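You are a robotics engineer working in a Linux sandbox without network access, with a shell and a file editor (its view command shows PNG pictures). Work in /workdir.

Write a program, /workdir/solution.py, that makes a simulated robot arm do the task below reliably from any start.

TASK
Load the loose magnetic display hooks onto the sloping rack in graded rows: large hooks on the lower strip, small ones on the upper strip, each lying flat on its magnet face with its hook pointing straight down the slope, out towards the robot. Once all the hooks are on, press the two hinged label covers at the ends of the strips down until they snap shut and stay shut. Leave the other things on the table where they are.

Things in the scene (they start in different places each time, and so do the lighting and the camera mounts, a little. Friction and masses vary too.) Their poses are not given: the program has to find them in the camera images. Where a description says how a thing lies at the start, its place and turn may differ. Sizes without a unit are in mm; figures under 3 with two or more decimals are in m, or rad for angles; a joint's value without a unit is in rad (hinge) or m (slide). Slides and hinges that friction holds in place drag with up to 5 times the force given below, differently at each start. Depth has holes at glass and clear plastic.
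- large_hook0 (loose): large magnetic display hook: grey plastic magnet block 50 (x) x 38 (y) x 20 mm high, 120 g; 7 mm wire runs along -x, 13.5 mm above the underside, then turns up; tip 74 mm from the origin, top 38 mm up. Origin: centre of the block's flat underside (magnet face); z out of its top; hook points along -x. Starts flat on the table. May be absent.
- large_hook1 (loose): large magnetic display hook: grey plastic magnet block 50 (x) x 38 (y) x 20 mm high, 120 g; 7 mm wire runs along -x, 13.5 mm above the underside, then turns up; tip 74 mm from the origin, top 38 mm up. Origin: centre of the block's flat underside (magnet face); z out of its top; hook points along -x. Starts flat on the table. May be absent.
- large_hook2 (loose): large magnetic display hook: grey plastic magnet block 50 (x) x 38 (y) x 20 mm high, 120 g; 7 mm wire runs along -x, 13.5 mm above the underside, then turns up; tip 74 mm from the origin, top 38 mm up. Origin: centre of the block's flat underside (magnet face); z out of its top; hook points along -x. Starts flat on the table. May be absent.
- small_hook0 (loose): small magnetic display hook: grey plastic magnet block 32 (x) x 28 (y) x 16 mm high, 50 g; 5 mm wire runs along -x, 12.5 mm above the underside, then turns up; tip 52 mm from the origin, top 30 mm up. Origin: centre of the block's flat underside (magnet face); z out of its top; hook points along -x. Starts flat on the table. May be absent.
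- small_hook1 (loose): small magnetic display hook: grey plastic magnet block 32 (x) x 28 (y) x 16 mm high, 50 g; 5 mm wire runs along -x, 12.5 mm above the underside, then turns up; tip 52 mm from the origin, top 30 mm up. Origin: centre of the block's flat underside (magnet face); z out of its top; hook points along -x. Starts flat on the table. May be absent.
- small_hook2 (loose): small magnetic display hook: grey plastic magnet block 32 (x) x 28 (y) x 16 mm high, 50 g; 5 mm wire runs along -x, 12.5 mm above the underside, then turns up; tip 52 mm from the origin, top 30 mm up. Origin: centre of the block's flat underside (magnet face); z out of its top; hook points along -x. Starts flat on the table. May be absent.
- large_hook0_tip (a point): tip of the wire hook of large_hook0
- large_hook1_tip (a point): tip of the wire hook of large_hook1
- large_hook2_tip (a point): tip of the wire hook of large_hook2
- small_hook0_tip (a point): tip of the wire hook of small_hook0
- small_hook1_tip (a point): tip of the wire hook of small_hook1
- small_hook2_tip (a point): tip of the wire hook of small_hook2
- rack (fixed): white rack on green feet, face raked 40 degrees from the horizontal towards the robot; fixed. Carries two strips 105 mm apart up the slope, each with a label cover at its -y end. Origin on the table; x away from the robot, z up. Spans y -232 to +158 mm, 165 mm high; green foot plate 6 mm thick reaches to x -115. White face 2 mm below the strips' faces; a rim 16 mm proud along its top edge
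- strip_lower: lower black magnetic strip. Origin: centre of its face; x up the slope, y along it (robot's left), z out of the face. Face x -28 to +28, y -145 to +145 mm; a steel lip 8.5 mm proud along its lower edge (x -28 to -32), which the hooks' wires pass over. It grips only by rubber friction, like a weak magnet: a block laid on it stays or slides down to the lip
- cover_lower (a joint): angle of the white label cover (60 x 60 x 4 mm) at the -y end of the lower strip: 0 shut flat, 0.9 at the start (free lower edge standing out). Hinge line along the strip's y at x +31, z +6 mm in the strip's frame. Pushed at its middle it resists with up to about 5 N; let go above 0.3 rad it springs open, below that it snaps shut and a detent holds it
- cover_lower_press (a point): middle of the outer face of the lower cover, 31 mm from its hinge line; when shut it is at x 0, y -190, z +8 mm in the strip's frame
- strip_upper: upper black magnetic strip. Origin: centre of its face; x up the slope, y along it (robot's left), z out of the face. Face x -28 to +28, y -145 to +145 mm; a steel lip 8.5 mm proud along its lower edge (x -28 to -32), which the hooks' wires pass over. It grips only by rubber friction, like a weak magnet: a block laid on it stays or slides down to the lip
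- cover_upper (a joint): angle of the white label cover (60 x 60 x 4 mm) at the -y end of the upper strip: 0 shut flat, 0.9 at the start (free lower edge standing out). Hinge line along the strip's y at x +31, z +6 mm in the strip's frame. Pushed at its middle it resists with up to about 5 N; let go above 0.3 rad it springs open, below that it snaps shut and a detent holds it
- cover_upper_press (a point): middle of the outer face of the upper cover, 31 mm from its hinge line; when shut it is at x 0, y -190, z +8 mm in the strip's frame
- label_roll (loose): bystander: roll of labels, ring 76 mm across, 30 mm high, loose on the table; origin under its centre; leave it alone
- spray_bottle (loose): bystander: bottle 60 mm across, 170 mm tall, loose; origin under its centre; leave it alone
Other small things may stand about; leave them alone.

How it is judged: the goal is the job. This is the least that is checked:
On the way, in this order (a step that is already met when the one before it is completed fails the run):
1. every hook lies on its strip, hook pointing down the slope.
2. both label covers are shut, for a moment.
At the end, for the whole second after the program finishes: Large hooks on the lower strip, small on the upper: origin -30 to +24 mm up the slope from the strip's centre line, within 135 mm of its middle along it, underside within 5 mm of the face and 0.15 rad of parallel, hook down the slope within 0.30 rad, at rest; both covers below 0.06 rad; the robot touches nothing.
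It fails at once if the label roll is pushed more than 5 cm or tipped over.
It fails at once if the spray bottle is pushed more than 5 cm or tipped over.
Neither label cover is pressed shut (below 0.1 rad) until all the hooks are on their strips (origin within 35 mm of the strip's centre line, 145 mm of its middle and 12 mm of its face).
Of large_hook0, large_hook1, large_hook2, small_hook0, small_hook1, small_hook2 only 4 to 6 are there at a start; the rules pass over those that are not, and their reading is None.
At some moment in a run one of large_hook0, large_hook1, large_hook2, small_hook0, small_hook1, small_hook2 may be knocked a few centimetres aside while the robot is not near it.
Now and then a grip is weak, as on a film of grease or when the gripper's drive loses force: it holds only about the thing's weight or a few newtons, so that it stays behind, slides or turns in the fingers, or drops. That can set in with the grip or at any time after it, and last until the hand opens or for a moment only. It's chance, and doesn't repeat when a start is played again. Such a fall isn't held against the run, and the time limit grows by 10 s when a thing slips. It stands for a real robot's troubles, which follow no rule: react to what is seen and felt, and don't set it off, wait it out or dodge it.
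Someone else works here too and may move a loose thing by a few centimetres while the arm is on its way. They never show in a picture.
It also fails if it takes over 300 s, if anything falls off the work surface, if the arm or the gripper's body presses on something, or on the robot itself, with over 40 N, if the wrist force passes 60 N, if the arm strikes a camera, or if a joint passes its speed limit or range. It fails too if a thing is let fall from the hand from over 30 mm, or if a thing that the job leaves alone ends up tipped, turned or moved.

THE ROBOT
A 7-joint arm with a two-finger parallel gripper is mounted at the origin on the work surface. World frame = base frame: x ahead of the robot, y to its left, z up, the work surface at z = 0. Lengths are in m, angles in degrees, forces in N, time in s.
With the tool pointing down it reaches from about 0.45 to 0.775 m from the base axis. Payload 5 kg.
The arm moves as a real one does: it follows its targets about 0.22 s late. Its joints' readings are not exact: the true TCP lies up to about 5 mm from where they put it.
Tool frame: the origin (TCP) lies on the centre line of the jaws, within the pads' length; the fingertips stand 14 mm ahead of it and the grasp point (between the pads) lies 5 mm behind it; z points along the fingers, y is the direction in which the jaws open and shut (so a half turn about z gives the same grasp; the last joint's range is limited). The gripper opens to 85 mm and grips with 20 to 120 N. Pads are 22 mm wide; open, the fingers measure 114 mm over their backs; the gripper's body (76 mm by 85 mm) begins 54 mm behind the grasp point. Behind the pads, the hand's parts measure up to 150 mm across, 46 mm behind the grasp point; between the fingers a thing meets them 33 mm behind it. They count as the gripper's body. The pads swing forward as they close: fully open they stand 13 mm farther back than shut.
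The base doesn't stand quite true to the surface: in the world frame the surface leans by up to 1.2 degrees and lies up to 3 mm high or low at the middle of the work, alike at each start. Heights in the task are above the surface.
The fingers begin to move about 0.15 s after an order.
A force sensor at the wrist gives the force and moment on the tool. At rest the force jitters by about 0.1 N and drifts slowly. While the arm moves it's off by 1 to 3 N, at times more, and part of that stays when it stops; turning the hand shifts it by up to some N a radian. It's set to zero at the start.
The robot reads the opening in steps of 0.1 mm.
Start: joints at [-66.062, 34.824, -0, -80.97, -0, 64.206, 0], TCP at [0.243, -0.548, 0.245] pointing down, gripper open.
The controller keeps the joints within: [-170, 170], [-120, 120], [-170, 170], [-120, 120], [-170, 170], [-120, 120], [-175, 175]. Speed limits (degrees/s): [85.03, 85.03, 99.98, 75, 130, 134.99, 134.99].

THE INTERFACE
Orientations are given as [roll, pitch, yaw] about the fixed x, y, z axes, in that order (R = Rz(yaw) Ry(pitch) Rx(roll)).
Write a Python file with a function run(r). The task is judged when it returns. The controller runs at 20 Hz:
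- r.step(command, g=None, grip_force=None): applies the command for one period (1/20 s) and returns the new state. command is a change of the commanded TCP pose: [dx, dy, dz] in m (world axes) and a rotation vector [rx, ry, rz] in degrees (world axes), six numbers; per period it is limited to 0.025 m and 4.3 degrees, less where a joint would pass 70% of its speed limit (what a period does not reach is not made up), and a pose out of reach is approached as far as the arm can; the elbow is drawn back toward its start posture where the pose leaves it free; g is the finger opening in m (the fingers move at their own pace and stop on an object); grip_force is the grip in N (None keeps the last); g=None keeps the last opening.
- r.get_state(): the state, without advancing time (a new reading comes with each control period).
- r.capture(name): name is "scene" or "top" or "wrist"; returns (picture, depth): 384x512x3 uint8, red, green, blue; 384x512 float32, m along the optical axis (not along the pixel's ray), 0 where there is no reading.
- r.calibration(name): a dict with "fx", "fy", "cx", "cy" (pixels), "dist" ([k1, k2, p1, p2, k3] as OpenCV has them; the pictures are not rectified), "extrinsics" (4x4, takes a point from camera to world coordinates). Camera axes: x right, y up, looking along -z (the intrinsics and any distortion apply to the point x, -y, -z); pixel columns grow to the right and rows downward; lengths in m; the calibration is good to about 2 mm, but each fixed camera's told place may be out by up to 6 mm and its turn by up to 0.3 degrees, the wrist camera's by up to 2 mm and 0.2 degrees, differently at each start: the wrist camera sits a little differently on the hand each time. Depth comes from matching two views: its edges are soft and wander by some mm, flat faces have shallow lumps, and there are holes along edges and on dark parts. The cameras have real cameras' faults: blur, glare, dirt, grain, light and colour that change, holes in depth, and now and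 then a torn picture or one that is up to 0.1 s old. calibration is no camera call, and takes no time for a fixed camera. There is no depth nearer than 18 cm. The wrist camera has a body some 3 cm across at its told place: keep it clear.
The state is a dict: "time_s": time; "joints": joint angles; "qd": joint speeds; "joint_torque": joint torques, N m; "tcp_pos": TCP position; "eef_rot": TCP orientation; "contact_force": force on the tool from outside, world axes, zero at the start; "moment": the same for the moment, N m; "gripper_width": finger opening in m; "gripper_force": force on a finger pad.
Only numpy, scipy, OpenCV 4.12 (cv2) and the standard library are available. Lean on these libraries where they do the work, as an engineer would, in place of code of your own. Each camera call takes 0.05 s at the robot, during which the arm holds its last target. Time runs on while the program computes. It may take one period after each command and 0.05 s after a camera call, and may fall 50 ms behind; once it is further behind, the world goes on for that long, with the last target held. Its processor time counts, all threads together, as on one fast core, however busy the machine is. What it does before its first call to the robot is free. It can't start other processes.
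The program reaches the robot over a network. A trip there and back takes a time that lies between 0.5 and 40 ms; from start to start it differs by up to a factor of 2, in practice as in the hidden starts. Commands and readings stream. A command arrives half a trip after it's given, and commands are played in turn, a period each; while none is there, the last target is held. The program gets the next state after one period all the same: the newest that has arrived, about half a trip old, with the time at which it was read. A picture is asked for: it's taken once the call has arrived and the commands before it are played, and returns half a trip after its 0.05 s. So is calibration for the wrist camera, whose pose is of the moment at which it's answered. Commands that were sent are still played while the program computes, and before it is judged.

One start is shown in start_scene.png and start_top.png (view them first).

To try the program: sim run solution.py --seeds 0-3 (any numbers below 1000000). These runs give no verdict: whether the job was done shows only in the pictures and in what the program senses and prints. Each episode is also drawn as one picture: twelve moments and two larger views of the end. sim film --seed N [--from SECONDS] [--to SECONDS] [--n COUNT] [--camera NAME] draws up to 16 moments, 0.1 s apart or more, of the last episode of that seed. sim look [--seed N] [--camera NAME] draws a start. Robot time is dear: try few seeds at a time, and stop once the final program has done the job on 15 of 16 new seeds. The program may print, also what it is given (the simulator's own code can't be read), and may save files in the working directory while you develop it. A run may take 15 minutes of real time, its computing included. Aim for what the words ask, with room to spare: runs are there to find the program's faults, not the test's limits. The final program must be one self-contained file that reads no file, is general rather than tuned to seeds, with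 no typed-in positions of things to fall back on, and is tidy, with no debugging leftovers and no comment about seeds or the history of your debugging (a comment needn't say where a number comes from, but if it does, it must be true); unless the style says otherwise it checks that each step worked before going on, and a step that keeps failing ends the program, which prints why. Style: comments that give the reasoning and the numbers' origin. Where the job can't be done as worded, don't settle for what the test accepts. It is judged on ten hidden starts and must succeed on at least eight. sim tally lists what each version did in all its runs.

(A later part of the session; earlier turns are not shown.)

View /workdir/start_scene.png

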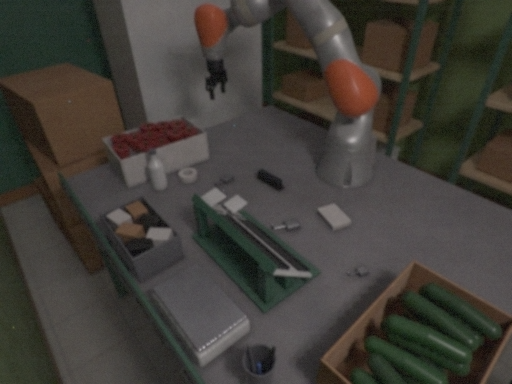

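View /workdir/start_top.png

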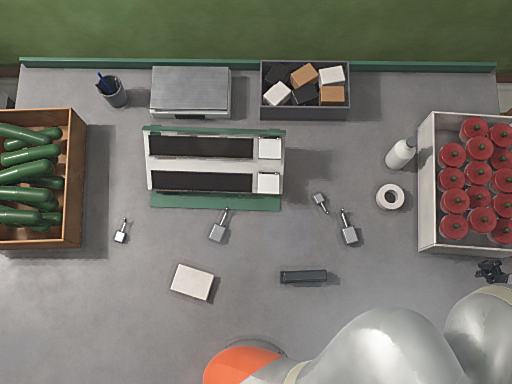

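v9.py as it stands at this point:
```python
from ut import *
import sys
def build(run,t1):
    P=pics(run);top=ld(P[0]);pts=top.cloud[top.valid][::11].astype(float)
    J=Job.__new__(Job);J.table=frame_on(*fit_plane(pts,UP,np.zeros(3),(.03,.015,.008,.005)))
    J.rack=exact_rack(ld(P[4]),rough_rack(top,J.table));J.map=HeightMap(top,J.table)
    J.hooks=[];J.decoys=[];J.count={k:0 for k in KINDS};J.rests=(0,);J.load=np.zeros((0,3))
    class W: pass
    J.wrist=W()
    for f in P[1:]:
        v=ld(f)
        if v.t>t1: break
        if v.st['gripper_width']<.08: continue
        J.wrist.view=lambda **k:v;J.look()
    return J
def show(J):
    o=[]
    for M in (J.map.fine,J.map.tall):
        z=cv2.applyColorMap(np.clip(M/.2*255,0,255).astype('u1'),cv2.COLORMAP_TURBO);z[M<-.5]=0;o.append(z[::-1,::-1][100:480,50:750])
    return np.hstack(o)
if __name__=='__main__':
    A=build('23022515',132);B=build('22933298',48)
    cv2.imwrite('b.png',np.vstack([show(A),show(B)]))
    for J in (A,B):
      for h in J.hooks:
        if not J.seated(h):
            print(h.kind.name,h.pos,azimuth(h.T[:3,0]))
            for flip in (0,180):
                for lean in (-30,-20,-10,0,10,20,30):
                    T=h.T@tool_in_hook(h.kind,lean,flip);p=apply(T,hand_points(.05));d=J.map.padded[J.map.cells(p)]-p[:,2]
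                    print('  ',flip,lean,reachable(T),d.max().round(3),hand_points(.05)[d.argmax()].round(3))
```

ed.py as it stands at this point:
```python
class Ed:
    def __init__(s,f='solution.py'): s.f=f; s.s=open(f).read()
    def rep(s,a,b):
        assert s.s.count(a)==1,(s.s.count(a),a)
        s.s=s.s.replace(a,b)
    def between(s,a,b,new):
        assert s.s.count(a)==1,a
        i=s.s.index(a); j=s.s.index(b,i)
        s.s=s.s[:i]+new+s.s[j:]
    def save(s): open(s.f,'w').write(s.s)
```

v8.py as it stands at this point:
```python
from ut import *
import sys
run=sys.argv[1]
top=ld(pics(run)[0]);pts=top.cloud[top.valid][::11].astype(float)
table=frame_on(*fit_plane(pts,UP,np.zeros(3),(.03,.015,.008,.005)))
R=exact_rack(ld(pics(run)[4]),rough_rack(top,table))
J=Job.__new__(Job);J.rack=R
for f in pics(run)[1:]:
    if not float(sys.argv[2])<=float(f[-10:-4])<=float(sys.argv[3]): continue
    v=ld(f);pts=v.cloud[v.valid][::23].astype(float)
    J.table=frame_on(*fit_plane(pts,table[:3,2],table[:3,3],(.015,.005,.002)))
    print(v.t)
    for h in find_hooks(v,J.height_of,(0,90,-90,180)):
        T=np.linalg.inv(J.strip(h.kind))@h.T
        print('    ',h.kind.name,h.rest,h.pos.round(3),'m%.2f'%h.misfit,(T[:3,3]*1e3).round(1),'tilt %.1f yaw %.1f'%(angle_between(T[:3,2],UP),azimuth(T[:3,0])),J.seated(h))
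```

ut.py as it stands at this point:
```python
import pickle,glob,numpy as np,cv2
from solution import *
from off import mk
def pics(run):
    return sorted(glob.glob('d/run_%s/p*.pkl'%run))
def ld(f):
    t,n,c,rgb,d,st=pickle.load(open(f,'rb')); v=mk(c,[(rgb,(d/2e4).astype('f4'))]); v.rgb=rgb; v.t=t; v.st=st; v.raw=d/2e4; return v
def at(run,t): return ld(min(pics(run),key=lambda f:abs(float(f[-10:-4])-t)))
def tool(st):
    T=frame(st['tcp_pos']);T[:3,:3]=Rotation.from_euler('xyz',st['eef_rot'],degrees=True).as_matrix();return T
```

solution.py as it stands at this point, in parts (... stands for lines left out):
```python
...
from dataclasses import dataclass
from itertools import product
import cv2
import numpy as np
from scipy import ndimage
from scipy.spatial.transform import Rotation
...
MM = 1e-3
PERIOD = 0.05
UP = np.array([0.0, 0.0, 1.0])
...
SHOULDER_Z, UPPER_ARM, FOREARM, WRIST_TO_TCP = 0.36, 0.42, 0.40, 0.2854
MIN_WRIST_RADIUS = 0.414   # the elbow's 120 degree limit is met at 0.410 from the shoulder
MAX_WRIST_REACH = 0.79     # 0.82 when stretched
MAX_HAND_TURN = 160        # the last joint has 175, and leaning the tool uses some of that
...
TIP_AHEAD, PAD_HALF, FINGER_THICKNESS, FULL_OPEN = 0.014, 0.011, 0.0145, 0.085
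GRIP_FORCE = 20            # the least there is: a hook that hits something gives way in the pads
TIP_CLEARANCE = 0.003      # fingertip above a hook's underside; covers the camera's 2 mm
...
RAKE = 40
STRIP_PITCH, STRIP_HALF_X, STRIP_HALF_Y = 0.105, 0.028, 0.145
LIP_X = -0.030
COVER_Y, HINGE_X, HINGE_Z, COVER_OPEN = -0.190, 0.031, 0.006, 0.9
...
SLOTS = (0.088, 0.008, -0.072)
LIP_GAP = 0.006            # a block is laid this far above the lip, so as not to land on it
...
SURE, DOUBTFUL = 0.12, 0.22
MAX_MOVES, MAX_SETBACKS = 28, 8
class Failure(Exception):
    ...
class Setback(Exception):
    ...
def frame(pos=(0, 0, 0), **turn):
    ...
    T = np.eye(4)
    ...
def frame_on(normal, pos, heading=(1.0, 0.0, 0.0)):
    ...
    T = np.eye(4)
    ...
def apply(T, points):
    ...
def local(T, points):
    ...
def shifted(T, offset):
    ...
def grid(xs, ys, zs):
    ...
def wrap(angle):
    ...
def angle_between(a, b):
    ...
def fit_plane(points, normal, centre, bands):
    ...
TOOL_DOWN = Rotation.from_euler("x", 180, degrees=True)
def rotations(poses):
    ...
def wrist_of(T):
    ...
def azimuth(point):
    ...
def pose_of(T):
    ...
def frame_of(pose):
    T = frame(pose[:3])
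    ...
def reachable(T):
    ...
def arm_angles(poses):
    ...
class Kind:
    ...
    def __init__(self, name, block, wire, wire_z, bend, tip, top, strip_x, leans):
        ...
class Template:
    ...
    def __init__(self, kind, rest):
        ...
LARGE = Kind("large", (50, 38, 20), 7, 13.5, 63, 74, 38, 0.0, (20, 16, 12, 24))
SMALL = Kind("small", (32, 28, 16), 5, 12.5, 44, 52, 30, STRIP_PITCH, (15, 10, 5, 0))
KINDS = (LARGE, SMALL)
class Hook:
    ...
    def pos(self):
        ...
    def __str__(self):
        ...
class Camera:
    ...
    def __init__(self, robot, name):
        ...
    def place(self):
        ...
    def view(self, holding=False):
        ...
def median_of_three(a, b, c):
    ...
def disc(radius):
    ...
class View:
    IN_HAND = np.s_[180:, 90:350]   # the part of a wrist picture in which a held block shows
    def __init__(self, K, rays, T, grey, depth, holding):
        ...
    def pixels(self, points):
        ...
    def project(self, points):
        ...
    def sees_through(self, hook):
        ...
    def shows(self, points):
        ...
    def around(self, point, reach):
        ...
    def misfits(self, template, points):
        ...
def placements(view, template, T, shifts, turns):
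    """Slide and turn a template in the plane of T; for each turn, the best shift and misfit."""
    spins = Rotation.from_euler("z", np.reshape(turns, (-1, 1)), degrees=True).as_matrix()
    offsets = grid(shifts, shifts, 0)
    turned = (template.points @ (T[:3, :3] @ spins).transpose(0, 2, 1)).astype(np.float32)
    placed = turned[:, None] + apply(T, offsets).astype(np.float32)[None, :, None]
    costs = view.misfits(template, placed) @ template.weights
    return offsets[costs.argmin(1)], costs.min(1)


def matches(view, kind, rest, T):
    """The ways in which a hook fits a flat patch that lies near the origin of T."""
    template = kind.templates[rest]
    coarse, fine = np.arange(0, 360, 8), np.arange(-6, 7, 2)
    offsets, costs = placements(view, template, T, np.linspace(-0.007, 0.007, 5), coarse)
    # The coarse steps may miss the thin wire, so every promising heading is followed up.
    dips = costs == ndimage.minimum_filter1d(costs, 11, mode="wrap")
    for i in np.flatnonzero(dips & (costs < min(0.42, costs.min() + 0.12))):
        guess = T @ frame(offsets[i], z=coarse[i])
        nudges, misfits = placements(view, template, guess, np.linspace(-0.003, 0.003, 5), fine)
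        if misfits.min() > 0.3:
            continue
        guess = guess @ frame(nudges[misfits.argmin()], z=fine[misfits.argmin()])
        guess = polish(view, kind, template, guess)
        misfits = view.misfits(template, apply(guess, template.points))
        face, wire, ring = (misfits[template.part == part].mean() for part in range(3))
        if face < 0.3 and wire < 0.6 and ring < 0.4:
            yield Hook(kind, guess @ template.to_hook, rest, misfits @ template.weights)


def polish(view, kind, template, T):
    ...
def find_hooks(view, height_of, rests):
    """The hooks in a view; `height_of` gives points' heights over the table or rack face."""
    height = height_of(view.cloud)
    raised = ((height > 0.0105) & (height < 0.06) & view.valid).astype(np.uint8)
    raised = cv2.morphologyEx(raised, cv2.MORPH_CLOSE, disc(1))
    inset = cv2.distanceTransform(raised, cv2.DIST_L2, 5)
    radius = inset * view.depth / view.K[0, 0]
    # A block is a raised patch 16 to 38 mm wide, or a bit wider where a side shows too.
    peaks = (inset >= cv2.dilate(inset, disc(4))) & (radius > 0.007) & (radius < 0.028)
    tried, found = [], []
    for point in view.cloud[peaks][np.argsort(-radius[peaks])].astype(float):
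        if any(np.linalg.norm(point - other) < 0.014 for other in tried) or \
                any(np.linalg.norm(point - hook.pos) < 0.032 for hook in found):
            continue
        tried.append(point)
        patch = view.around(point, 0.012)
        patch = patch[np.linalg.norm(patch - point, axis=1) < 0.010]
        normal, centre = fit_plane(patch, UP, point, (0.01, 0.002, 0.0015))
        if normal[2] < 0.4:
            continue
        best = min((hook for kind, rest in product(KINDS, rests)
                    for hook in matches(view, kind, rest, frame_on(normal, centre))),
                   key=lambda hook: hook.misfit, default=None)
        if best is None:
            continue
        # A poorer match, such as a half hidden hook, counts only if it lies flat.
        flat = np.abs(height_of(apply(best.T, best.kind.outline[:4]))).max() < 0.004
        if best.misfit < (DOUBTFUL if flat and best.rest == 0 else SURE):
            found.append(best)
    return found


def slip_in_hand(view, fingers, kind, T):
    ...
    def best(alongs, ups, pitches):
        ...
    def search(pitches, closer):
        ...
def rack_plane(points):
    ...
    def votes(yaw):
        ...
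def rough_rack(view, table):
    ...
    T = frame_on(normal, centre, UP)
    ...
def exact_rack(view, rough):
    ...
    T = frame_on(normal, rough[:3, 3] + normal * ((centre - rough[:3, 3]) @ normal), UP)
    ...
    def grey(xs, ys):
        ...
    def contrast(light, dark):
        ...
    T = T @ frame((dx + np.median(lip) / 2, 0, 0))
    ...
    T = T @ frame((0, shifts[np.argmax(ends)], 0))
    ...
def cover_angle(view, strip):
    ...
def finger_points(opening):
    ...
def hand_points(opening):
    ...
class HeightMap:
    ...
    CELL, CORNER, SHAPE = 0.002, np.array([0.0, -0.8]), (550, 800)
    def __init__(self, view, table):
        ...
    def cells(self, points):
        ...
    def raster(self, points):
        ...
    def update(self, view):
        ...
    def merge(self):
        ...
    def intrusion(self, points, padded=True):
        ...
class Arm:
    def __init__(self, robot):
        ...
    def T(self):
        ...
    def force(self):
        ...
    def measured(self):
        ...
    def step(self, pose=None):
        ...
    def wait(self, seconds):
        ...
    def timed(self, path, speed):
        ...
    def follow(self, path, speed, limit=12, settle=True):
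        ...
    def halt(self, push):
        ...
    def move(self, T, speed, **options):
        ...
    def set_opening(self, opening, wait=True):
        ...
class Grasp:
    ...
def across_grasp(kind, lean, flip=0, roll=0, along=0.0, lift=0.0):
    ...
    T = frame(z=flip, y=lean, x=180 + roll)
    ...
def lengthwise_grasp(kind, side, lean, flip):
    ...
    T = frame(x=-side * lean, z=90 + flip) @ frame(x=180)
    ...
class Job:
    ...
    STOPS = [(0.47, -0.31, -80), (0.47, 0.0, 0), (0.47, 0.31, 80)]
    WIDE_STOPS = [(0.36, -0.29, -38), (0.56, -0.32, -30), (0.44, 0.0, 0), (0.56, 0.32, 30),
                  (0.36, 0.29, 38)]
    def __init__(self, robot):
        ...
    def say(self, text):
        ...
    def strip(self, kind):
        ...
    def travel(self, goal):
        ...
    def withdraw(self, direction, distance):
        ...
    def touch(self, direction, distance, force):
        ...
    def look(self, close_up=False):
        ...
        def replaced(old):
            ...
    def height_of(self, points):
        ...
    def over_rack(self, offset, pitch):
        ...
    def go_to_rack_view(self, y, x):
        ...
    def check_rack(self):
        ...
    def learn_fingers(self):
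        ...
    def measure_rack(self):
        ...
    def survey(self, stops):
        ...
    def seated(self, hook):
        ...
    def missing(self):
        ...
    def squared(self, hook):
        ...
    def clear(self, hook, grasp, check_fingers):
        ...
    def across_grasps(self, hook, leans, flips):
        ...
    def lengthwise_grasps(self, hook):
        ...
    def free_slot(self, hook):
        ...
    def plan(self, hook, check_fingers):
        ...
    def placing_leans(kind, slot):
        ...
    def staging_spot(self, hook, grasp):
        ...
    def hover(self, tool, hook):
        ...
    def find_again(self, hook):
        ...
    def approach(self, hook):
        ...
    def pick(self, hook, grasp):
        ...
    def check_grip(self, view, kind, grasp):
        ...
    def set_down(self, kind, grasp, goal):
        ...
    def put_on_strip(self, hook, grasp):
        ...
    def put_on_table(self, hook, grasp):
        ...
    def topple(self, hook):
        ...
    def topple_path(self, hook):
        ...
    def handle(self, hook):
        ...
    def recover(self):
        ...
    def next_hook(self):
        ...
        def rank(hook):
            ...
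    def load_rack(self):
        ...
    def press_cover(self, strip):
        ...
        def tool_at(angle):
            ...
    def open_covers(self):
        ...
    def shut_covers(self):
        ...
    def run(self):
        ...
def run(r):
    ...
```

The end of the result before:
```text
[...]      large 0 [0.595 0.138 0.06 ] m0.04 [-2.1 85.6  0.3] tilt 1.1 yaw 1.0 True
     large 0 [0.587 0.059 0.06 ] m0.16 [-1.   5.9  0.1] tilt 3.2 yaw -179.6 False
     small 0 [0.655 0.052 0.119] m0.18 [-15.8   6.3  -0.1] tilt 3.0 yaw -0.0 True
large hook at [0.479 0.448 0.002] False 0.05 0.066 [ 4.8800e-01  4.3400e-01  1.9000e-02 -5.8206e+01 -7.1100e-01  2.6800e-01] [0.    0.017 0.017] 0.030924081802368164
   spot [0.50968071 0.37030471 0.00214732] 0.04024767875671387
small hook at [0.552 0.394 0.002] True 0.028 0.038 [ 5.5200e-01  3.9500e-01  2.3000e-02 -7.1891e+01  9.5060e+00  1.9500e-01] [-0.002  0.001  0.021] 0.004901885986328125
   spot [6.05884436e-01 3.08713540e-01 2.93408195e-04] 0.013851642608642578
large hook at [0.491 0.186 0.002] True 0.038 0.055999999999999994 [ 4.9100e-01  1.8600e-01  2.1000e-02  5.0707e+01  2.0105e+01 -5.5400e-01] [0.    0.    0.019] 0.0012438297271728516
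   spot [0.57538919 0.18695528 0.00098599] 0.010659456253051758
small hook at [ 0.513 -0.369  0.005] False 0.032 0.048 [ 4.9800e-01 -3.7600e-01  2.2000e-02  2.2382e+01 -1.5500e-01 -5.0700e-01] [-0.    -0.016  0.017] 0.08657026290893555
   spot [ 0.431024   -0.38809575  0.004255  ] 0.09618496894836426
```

```bash
cd /workdir; cat > v11.py <<'E'
from v9 import *
J=build('22745722',10);v=at('22745722',189.5)
T=J.strip(SMALL)@frame((-.012,.087,0));tp=SMALL.templates[0];G=T@np.linalg.inv(tp.to_hook)
m=v.misfits(tp,apply(G,tp.points));print([m[tp.part==i].round(1) for i in range(4)])
print([(h.misfit) for h in matches(v,SMALL,0,G)])
H=J.height_of(v.cloud);z=cv2.applyColorMap(np.clip(H/.03*255,0,255).astype('u1'),cv2.COLORMAP_TURBO);z[~v.valid]=0
cv2.imwrite('a.png',cv2.resize(np.hstack([z[50:280],v.rgb[50:280,:,::-1]]),None,fx=1.5,fy=1.5))
E
python3 v11.py
```

View /workdir/a.png

```text
[array([0. , 0. , 0. , 0. , 0. , 0. , 0.1, 0.1, 0. , 0. , 0. , 0. , 0. ,
       0. , 0.4, 0. , 0. , 0. , 0. , 0.1, 0. , 0. , 0. , 0. , 0. , 0. ,
       0. , 0. , 0. , 0. ]), array([0. , 0. , 0. , 0. , 0. , 0.4, 0.8, 0.2, 0.8]), array([0., 0., 0., 0., 0., 0., 0., 0., 0., 0., 0., 0., 0., 0., 0., 0., 0.,
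       0., 0., 0., 0., 0., 0.]), array([0., 0., 0., 0., 0., 0., 0., 0., 0., 0., 0., 0., 0., 0.])]
[]
```

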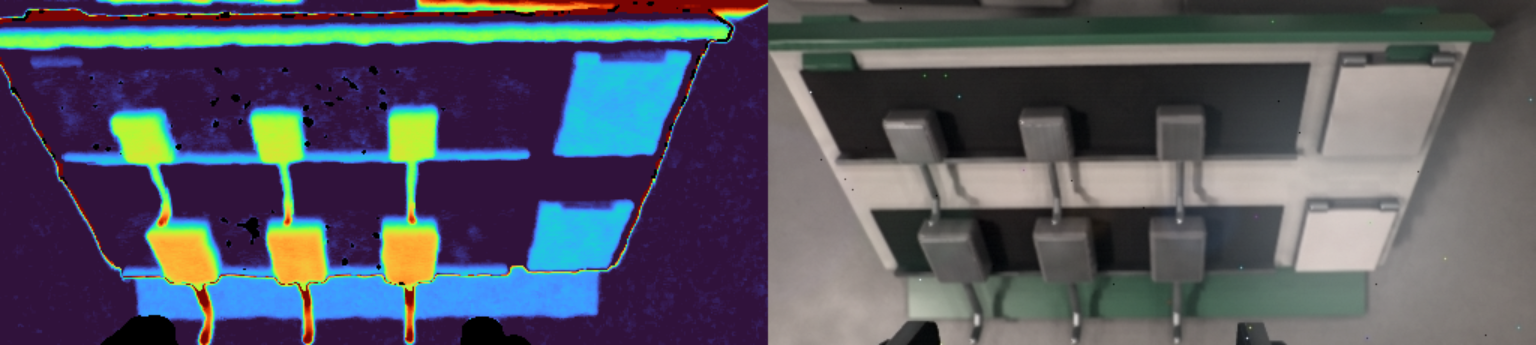

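```bash
cd /workdir; python3 - <<'E'
from ed import Ed
e=Ed();rep=e.rep
rep('''    costs = view.misfits(template, placed) @ template.weights
    return offsets[costs.argmin(1)], costs.min(1)
''','''    costs = view.misfits(template, placed) @ template.weights
    costs += 5 * np.linalg.norm(offsets, axis=1)   # among equals, the least shift
    return offsets[costs.argmin(1)], costs.min(1)


def nudged(view, template, T, shift, turn):
    """The best placement within a small shift and turn of T, and its misfit."""
    turns = np.linspace(-turn, turn, 7)
    offsets, costs = placements(view, template, T, np.linspace(-shift, shift, 5), turns)
    best = np.argmin(costs + 0.004 * np.abs(turns))
    return T @ frame(offsets[best], z=turns[best]), costs[best]
''')
rep("coarse, fine = np.arange(0, 360, 8), np.arange(-6, 7, 2)","coarse = np.arange(0, 360, 8)")
e.between("        guess = T @ frame(offsets[i]","        misfits = view.misfits(template, apply(guess",'''        guess, misfit = nudged(view, template, T @ frame(offsets[i], z=coarse[i]), 0.003, 6)
        if misfit > 0.33:
            continue
        # Polishing is the more exact from close by, but is misled in slanting views.
        guess, _ = nudged(view, template, polish(view, kind, template, guess), 0.001, 4.5)
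''')
rep("min(0.42, costs.min() + 0.12)","min(0.46, costs.min() + 0.12)")
rep('''        if normal[2] < 0.4:
            continue
''','''        if normal[2] < 0.4:
            continue
        # So small a patch may seem tilted by several degrees when it lies flat.
        support = (height_of(centre + MM * np.eye(3)) - height_of(centre)) / MM
        if angle_between(normal, support / np.linalg.norm(support)) < 7:
            normal = support / np.linalg.norm(support)
''')
e.save()
E
python3 v11.py | tail -1; python3 v8.py 22745722 185 191
cat > v12.py <<'E'
# all saved views: misfit statistics and anything odd
from ut import *
from multiprocessing import Pool
def one(run):
    top=ld(pics(run)[0]);pts=top.cloud[top.valid][::11].astype(float)
    table=frame_on(*fit_plane(pts,UP,np.zeros(3),(.03,.015,.008,.005)))
    J=Job.__new__(Job);J.rack=exact_rack(ld(pics(run)[4]),rough_rack(top,table));o=[];M=[]
    for f in pics(run)[1:]:
        v=ld(f)
        if v.st['gripper_width']<.08: continue
        pts=v.cloud[v.valid][::23].astype(float)
        if len(pts)<100: continue
        J.table=frame_on(*fit_plane(pts,table[:3,2],table[:3,3],(.015,.005,.002)))
        for h in find_hooks(v,J.height_of,(0,90,-90,180)):
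            M.append(h.misfit);onrack=h.pos[2]>.03
            if h.rest or (onrack and not J.seated(h)) or np.hypot(*h.pos[:2])<.39: o.append('%s %.1f %s rest %d m%.2f %s'%(run,v.t,h,h.rest,h.misfit,(local(J.strip(h.kind),h.pos)*1e3).round()))
    return o,M
if __name__=='__main__':
    R=Pool(4).map(one,[d[6:] for d in sorted(glob.glob('d/run_*'))])
    for o,_ in R: print(*o,sep='\n')
    print(np.histogram(sum((m for _,m in R),[]),np.arange(0,.25,.03)))
E
OMP_NUM_THREADS=1 OPENBLAS_NUM_THREADS=1 python3 v12.py
```

```text
[np.float64(0.06901256773304154)]
189.5167
     large 0 [0.584 0.067 0.059] m0.03 [-1.1  5.6  0.6] tilt 0.9 yaw 0.2 True
     large 0 [ 0.585 -0.01   0.059] m0.08 [ -1.8 -71.9   0.6] tilt 0.1 yaw 2.5 True
     large 0 [0.58  0.147 0.058] m0.03 [-2.5 85.8  0.5] tilt 0.6 yaw 0.3 True
     small 0 [0.652 0.149 0.12 ] m0.07 [-12.5  85.2   0.6] tilt 2.9 yaw 0.3 True
     small 0 [0.656 0.07  0.121] m0.07 [-11.    6.1   0.6] tilt 2.8 yaw -0.0 True
     small 0 [ 0.659 -0.008  0.122] m0.01 [ -9.7 -71.6   0.6] tilt 2.1 yaw 0.2 True



22745722 13.4 small hook at [ 0.45 -0.02  0.02] rest 180 m0.06 [-236.  -78.   59.]
22907256 2.6 small hook at [ 0.424 -0.156  0.018] rest 180 m0.12 [-236. -253.   60.]

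22937713 15.9 small hook at [ 0.426 -0.21   0.008] rest 90 m0.11 [-221. -302.   27.]
22937713 65.2 small hook at [ 0.313 -0.011  0.007] rest 0 m0.20 [-325. -118.  115.]
23022515 139.0 large hook at [0.588 0.059 0.061] rest 0 m0.10 [-0.  6.  0.]
(array([216,  81,  33,  21,  10,   7,   7,   2]), array([0.  , 0.03, 0.06, 0.09, 0.12, 0.15, 0.18, 0.21, 0.24]))
```

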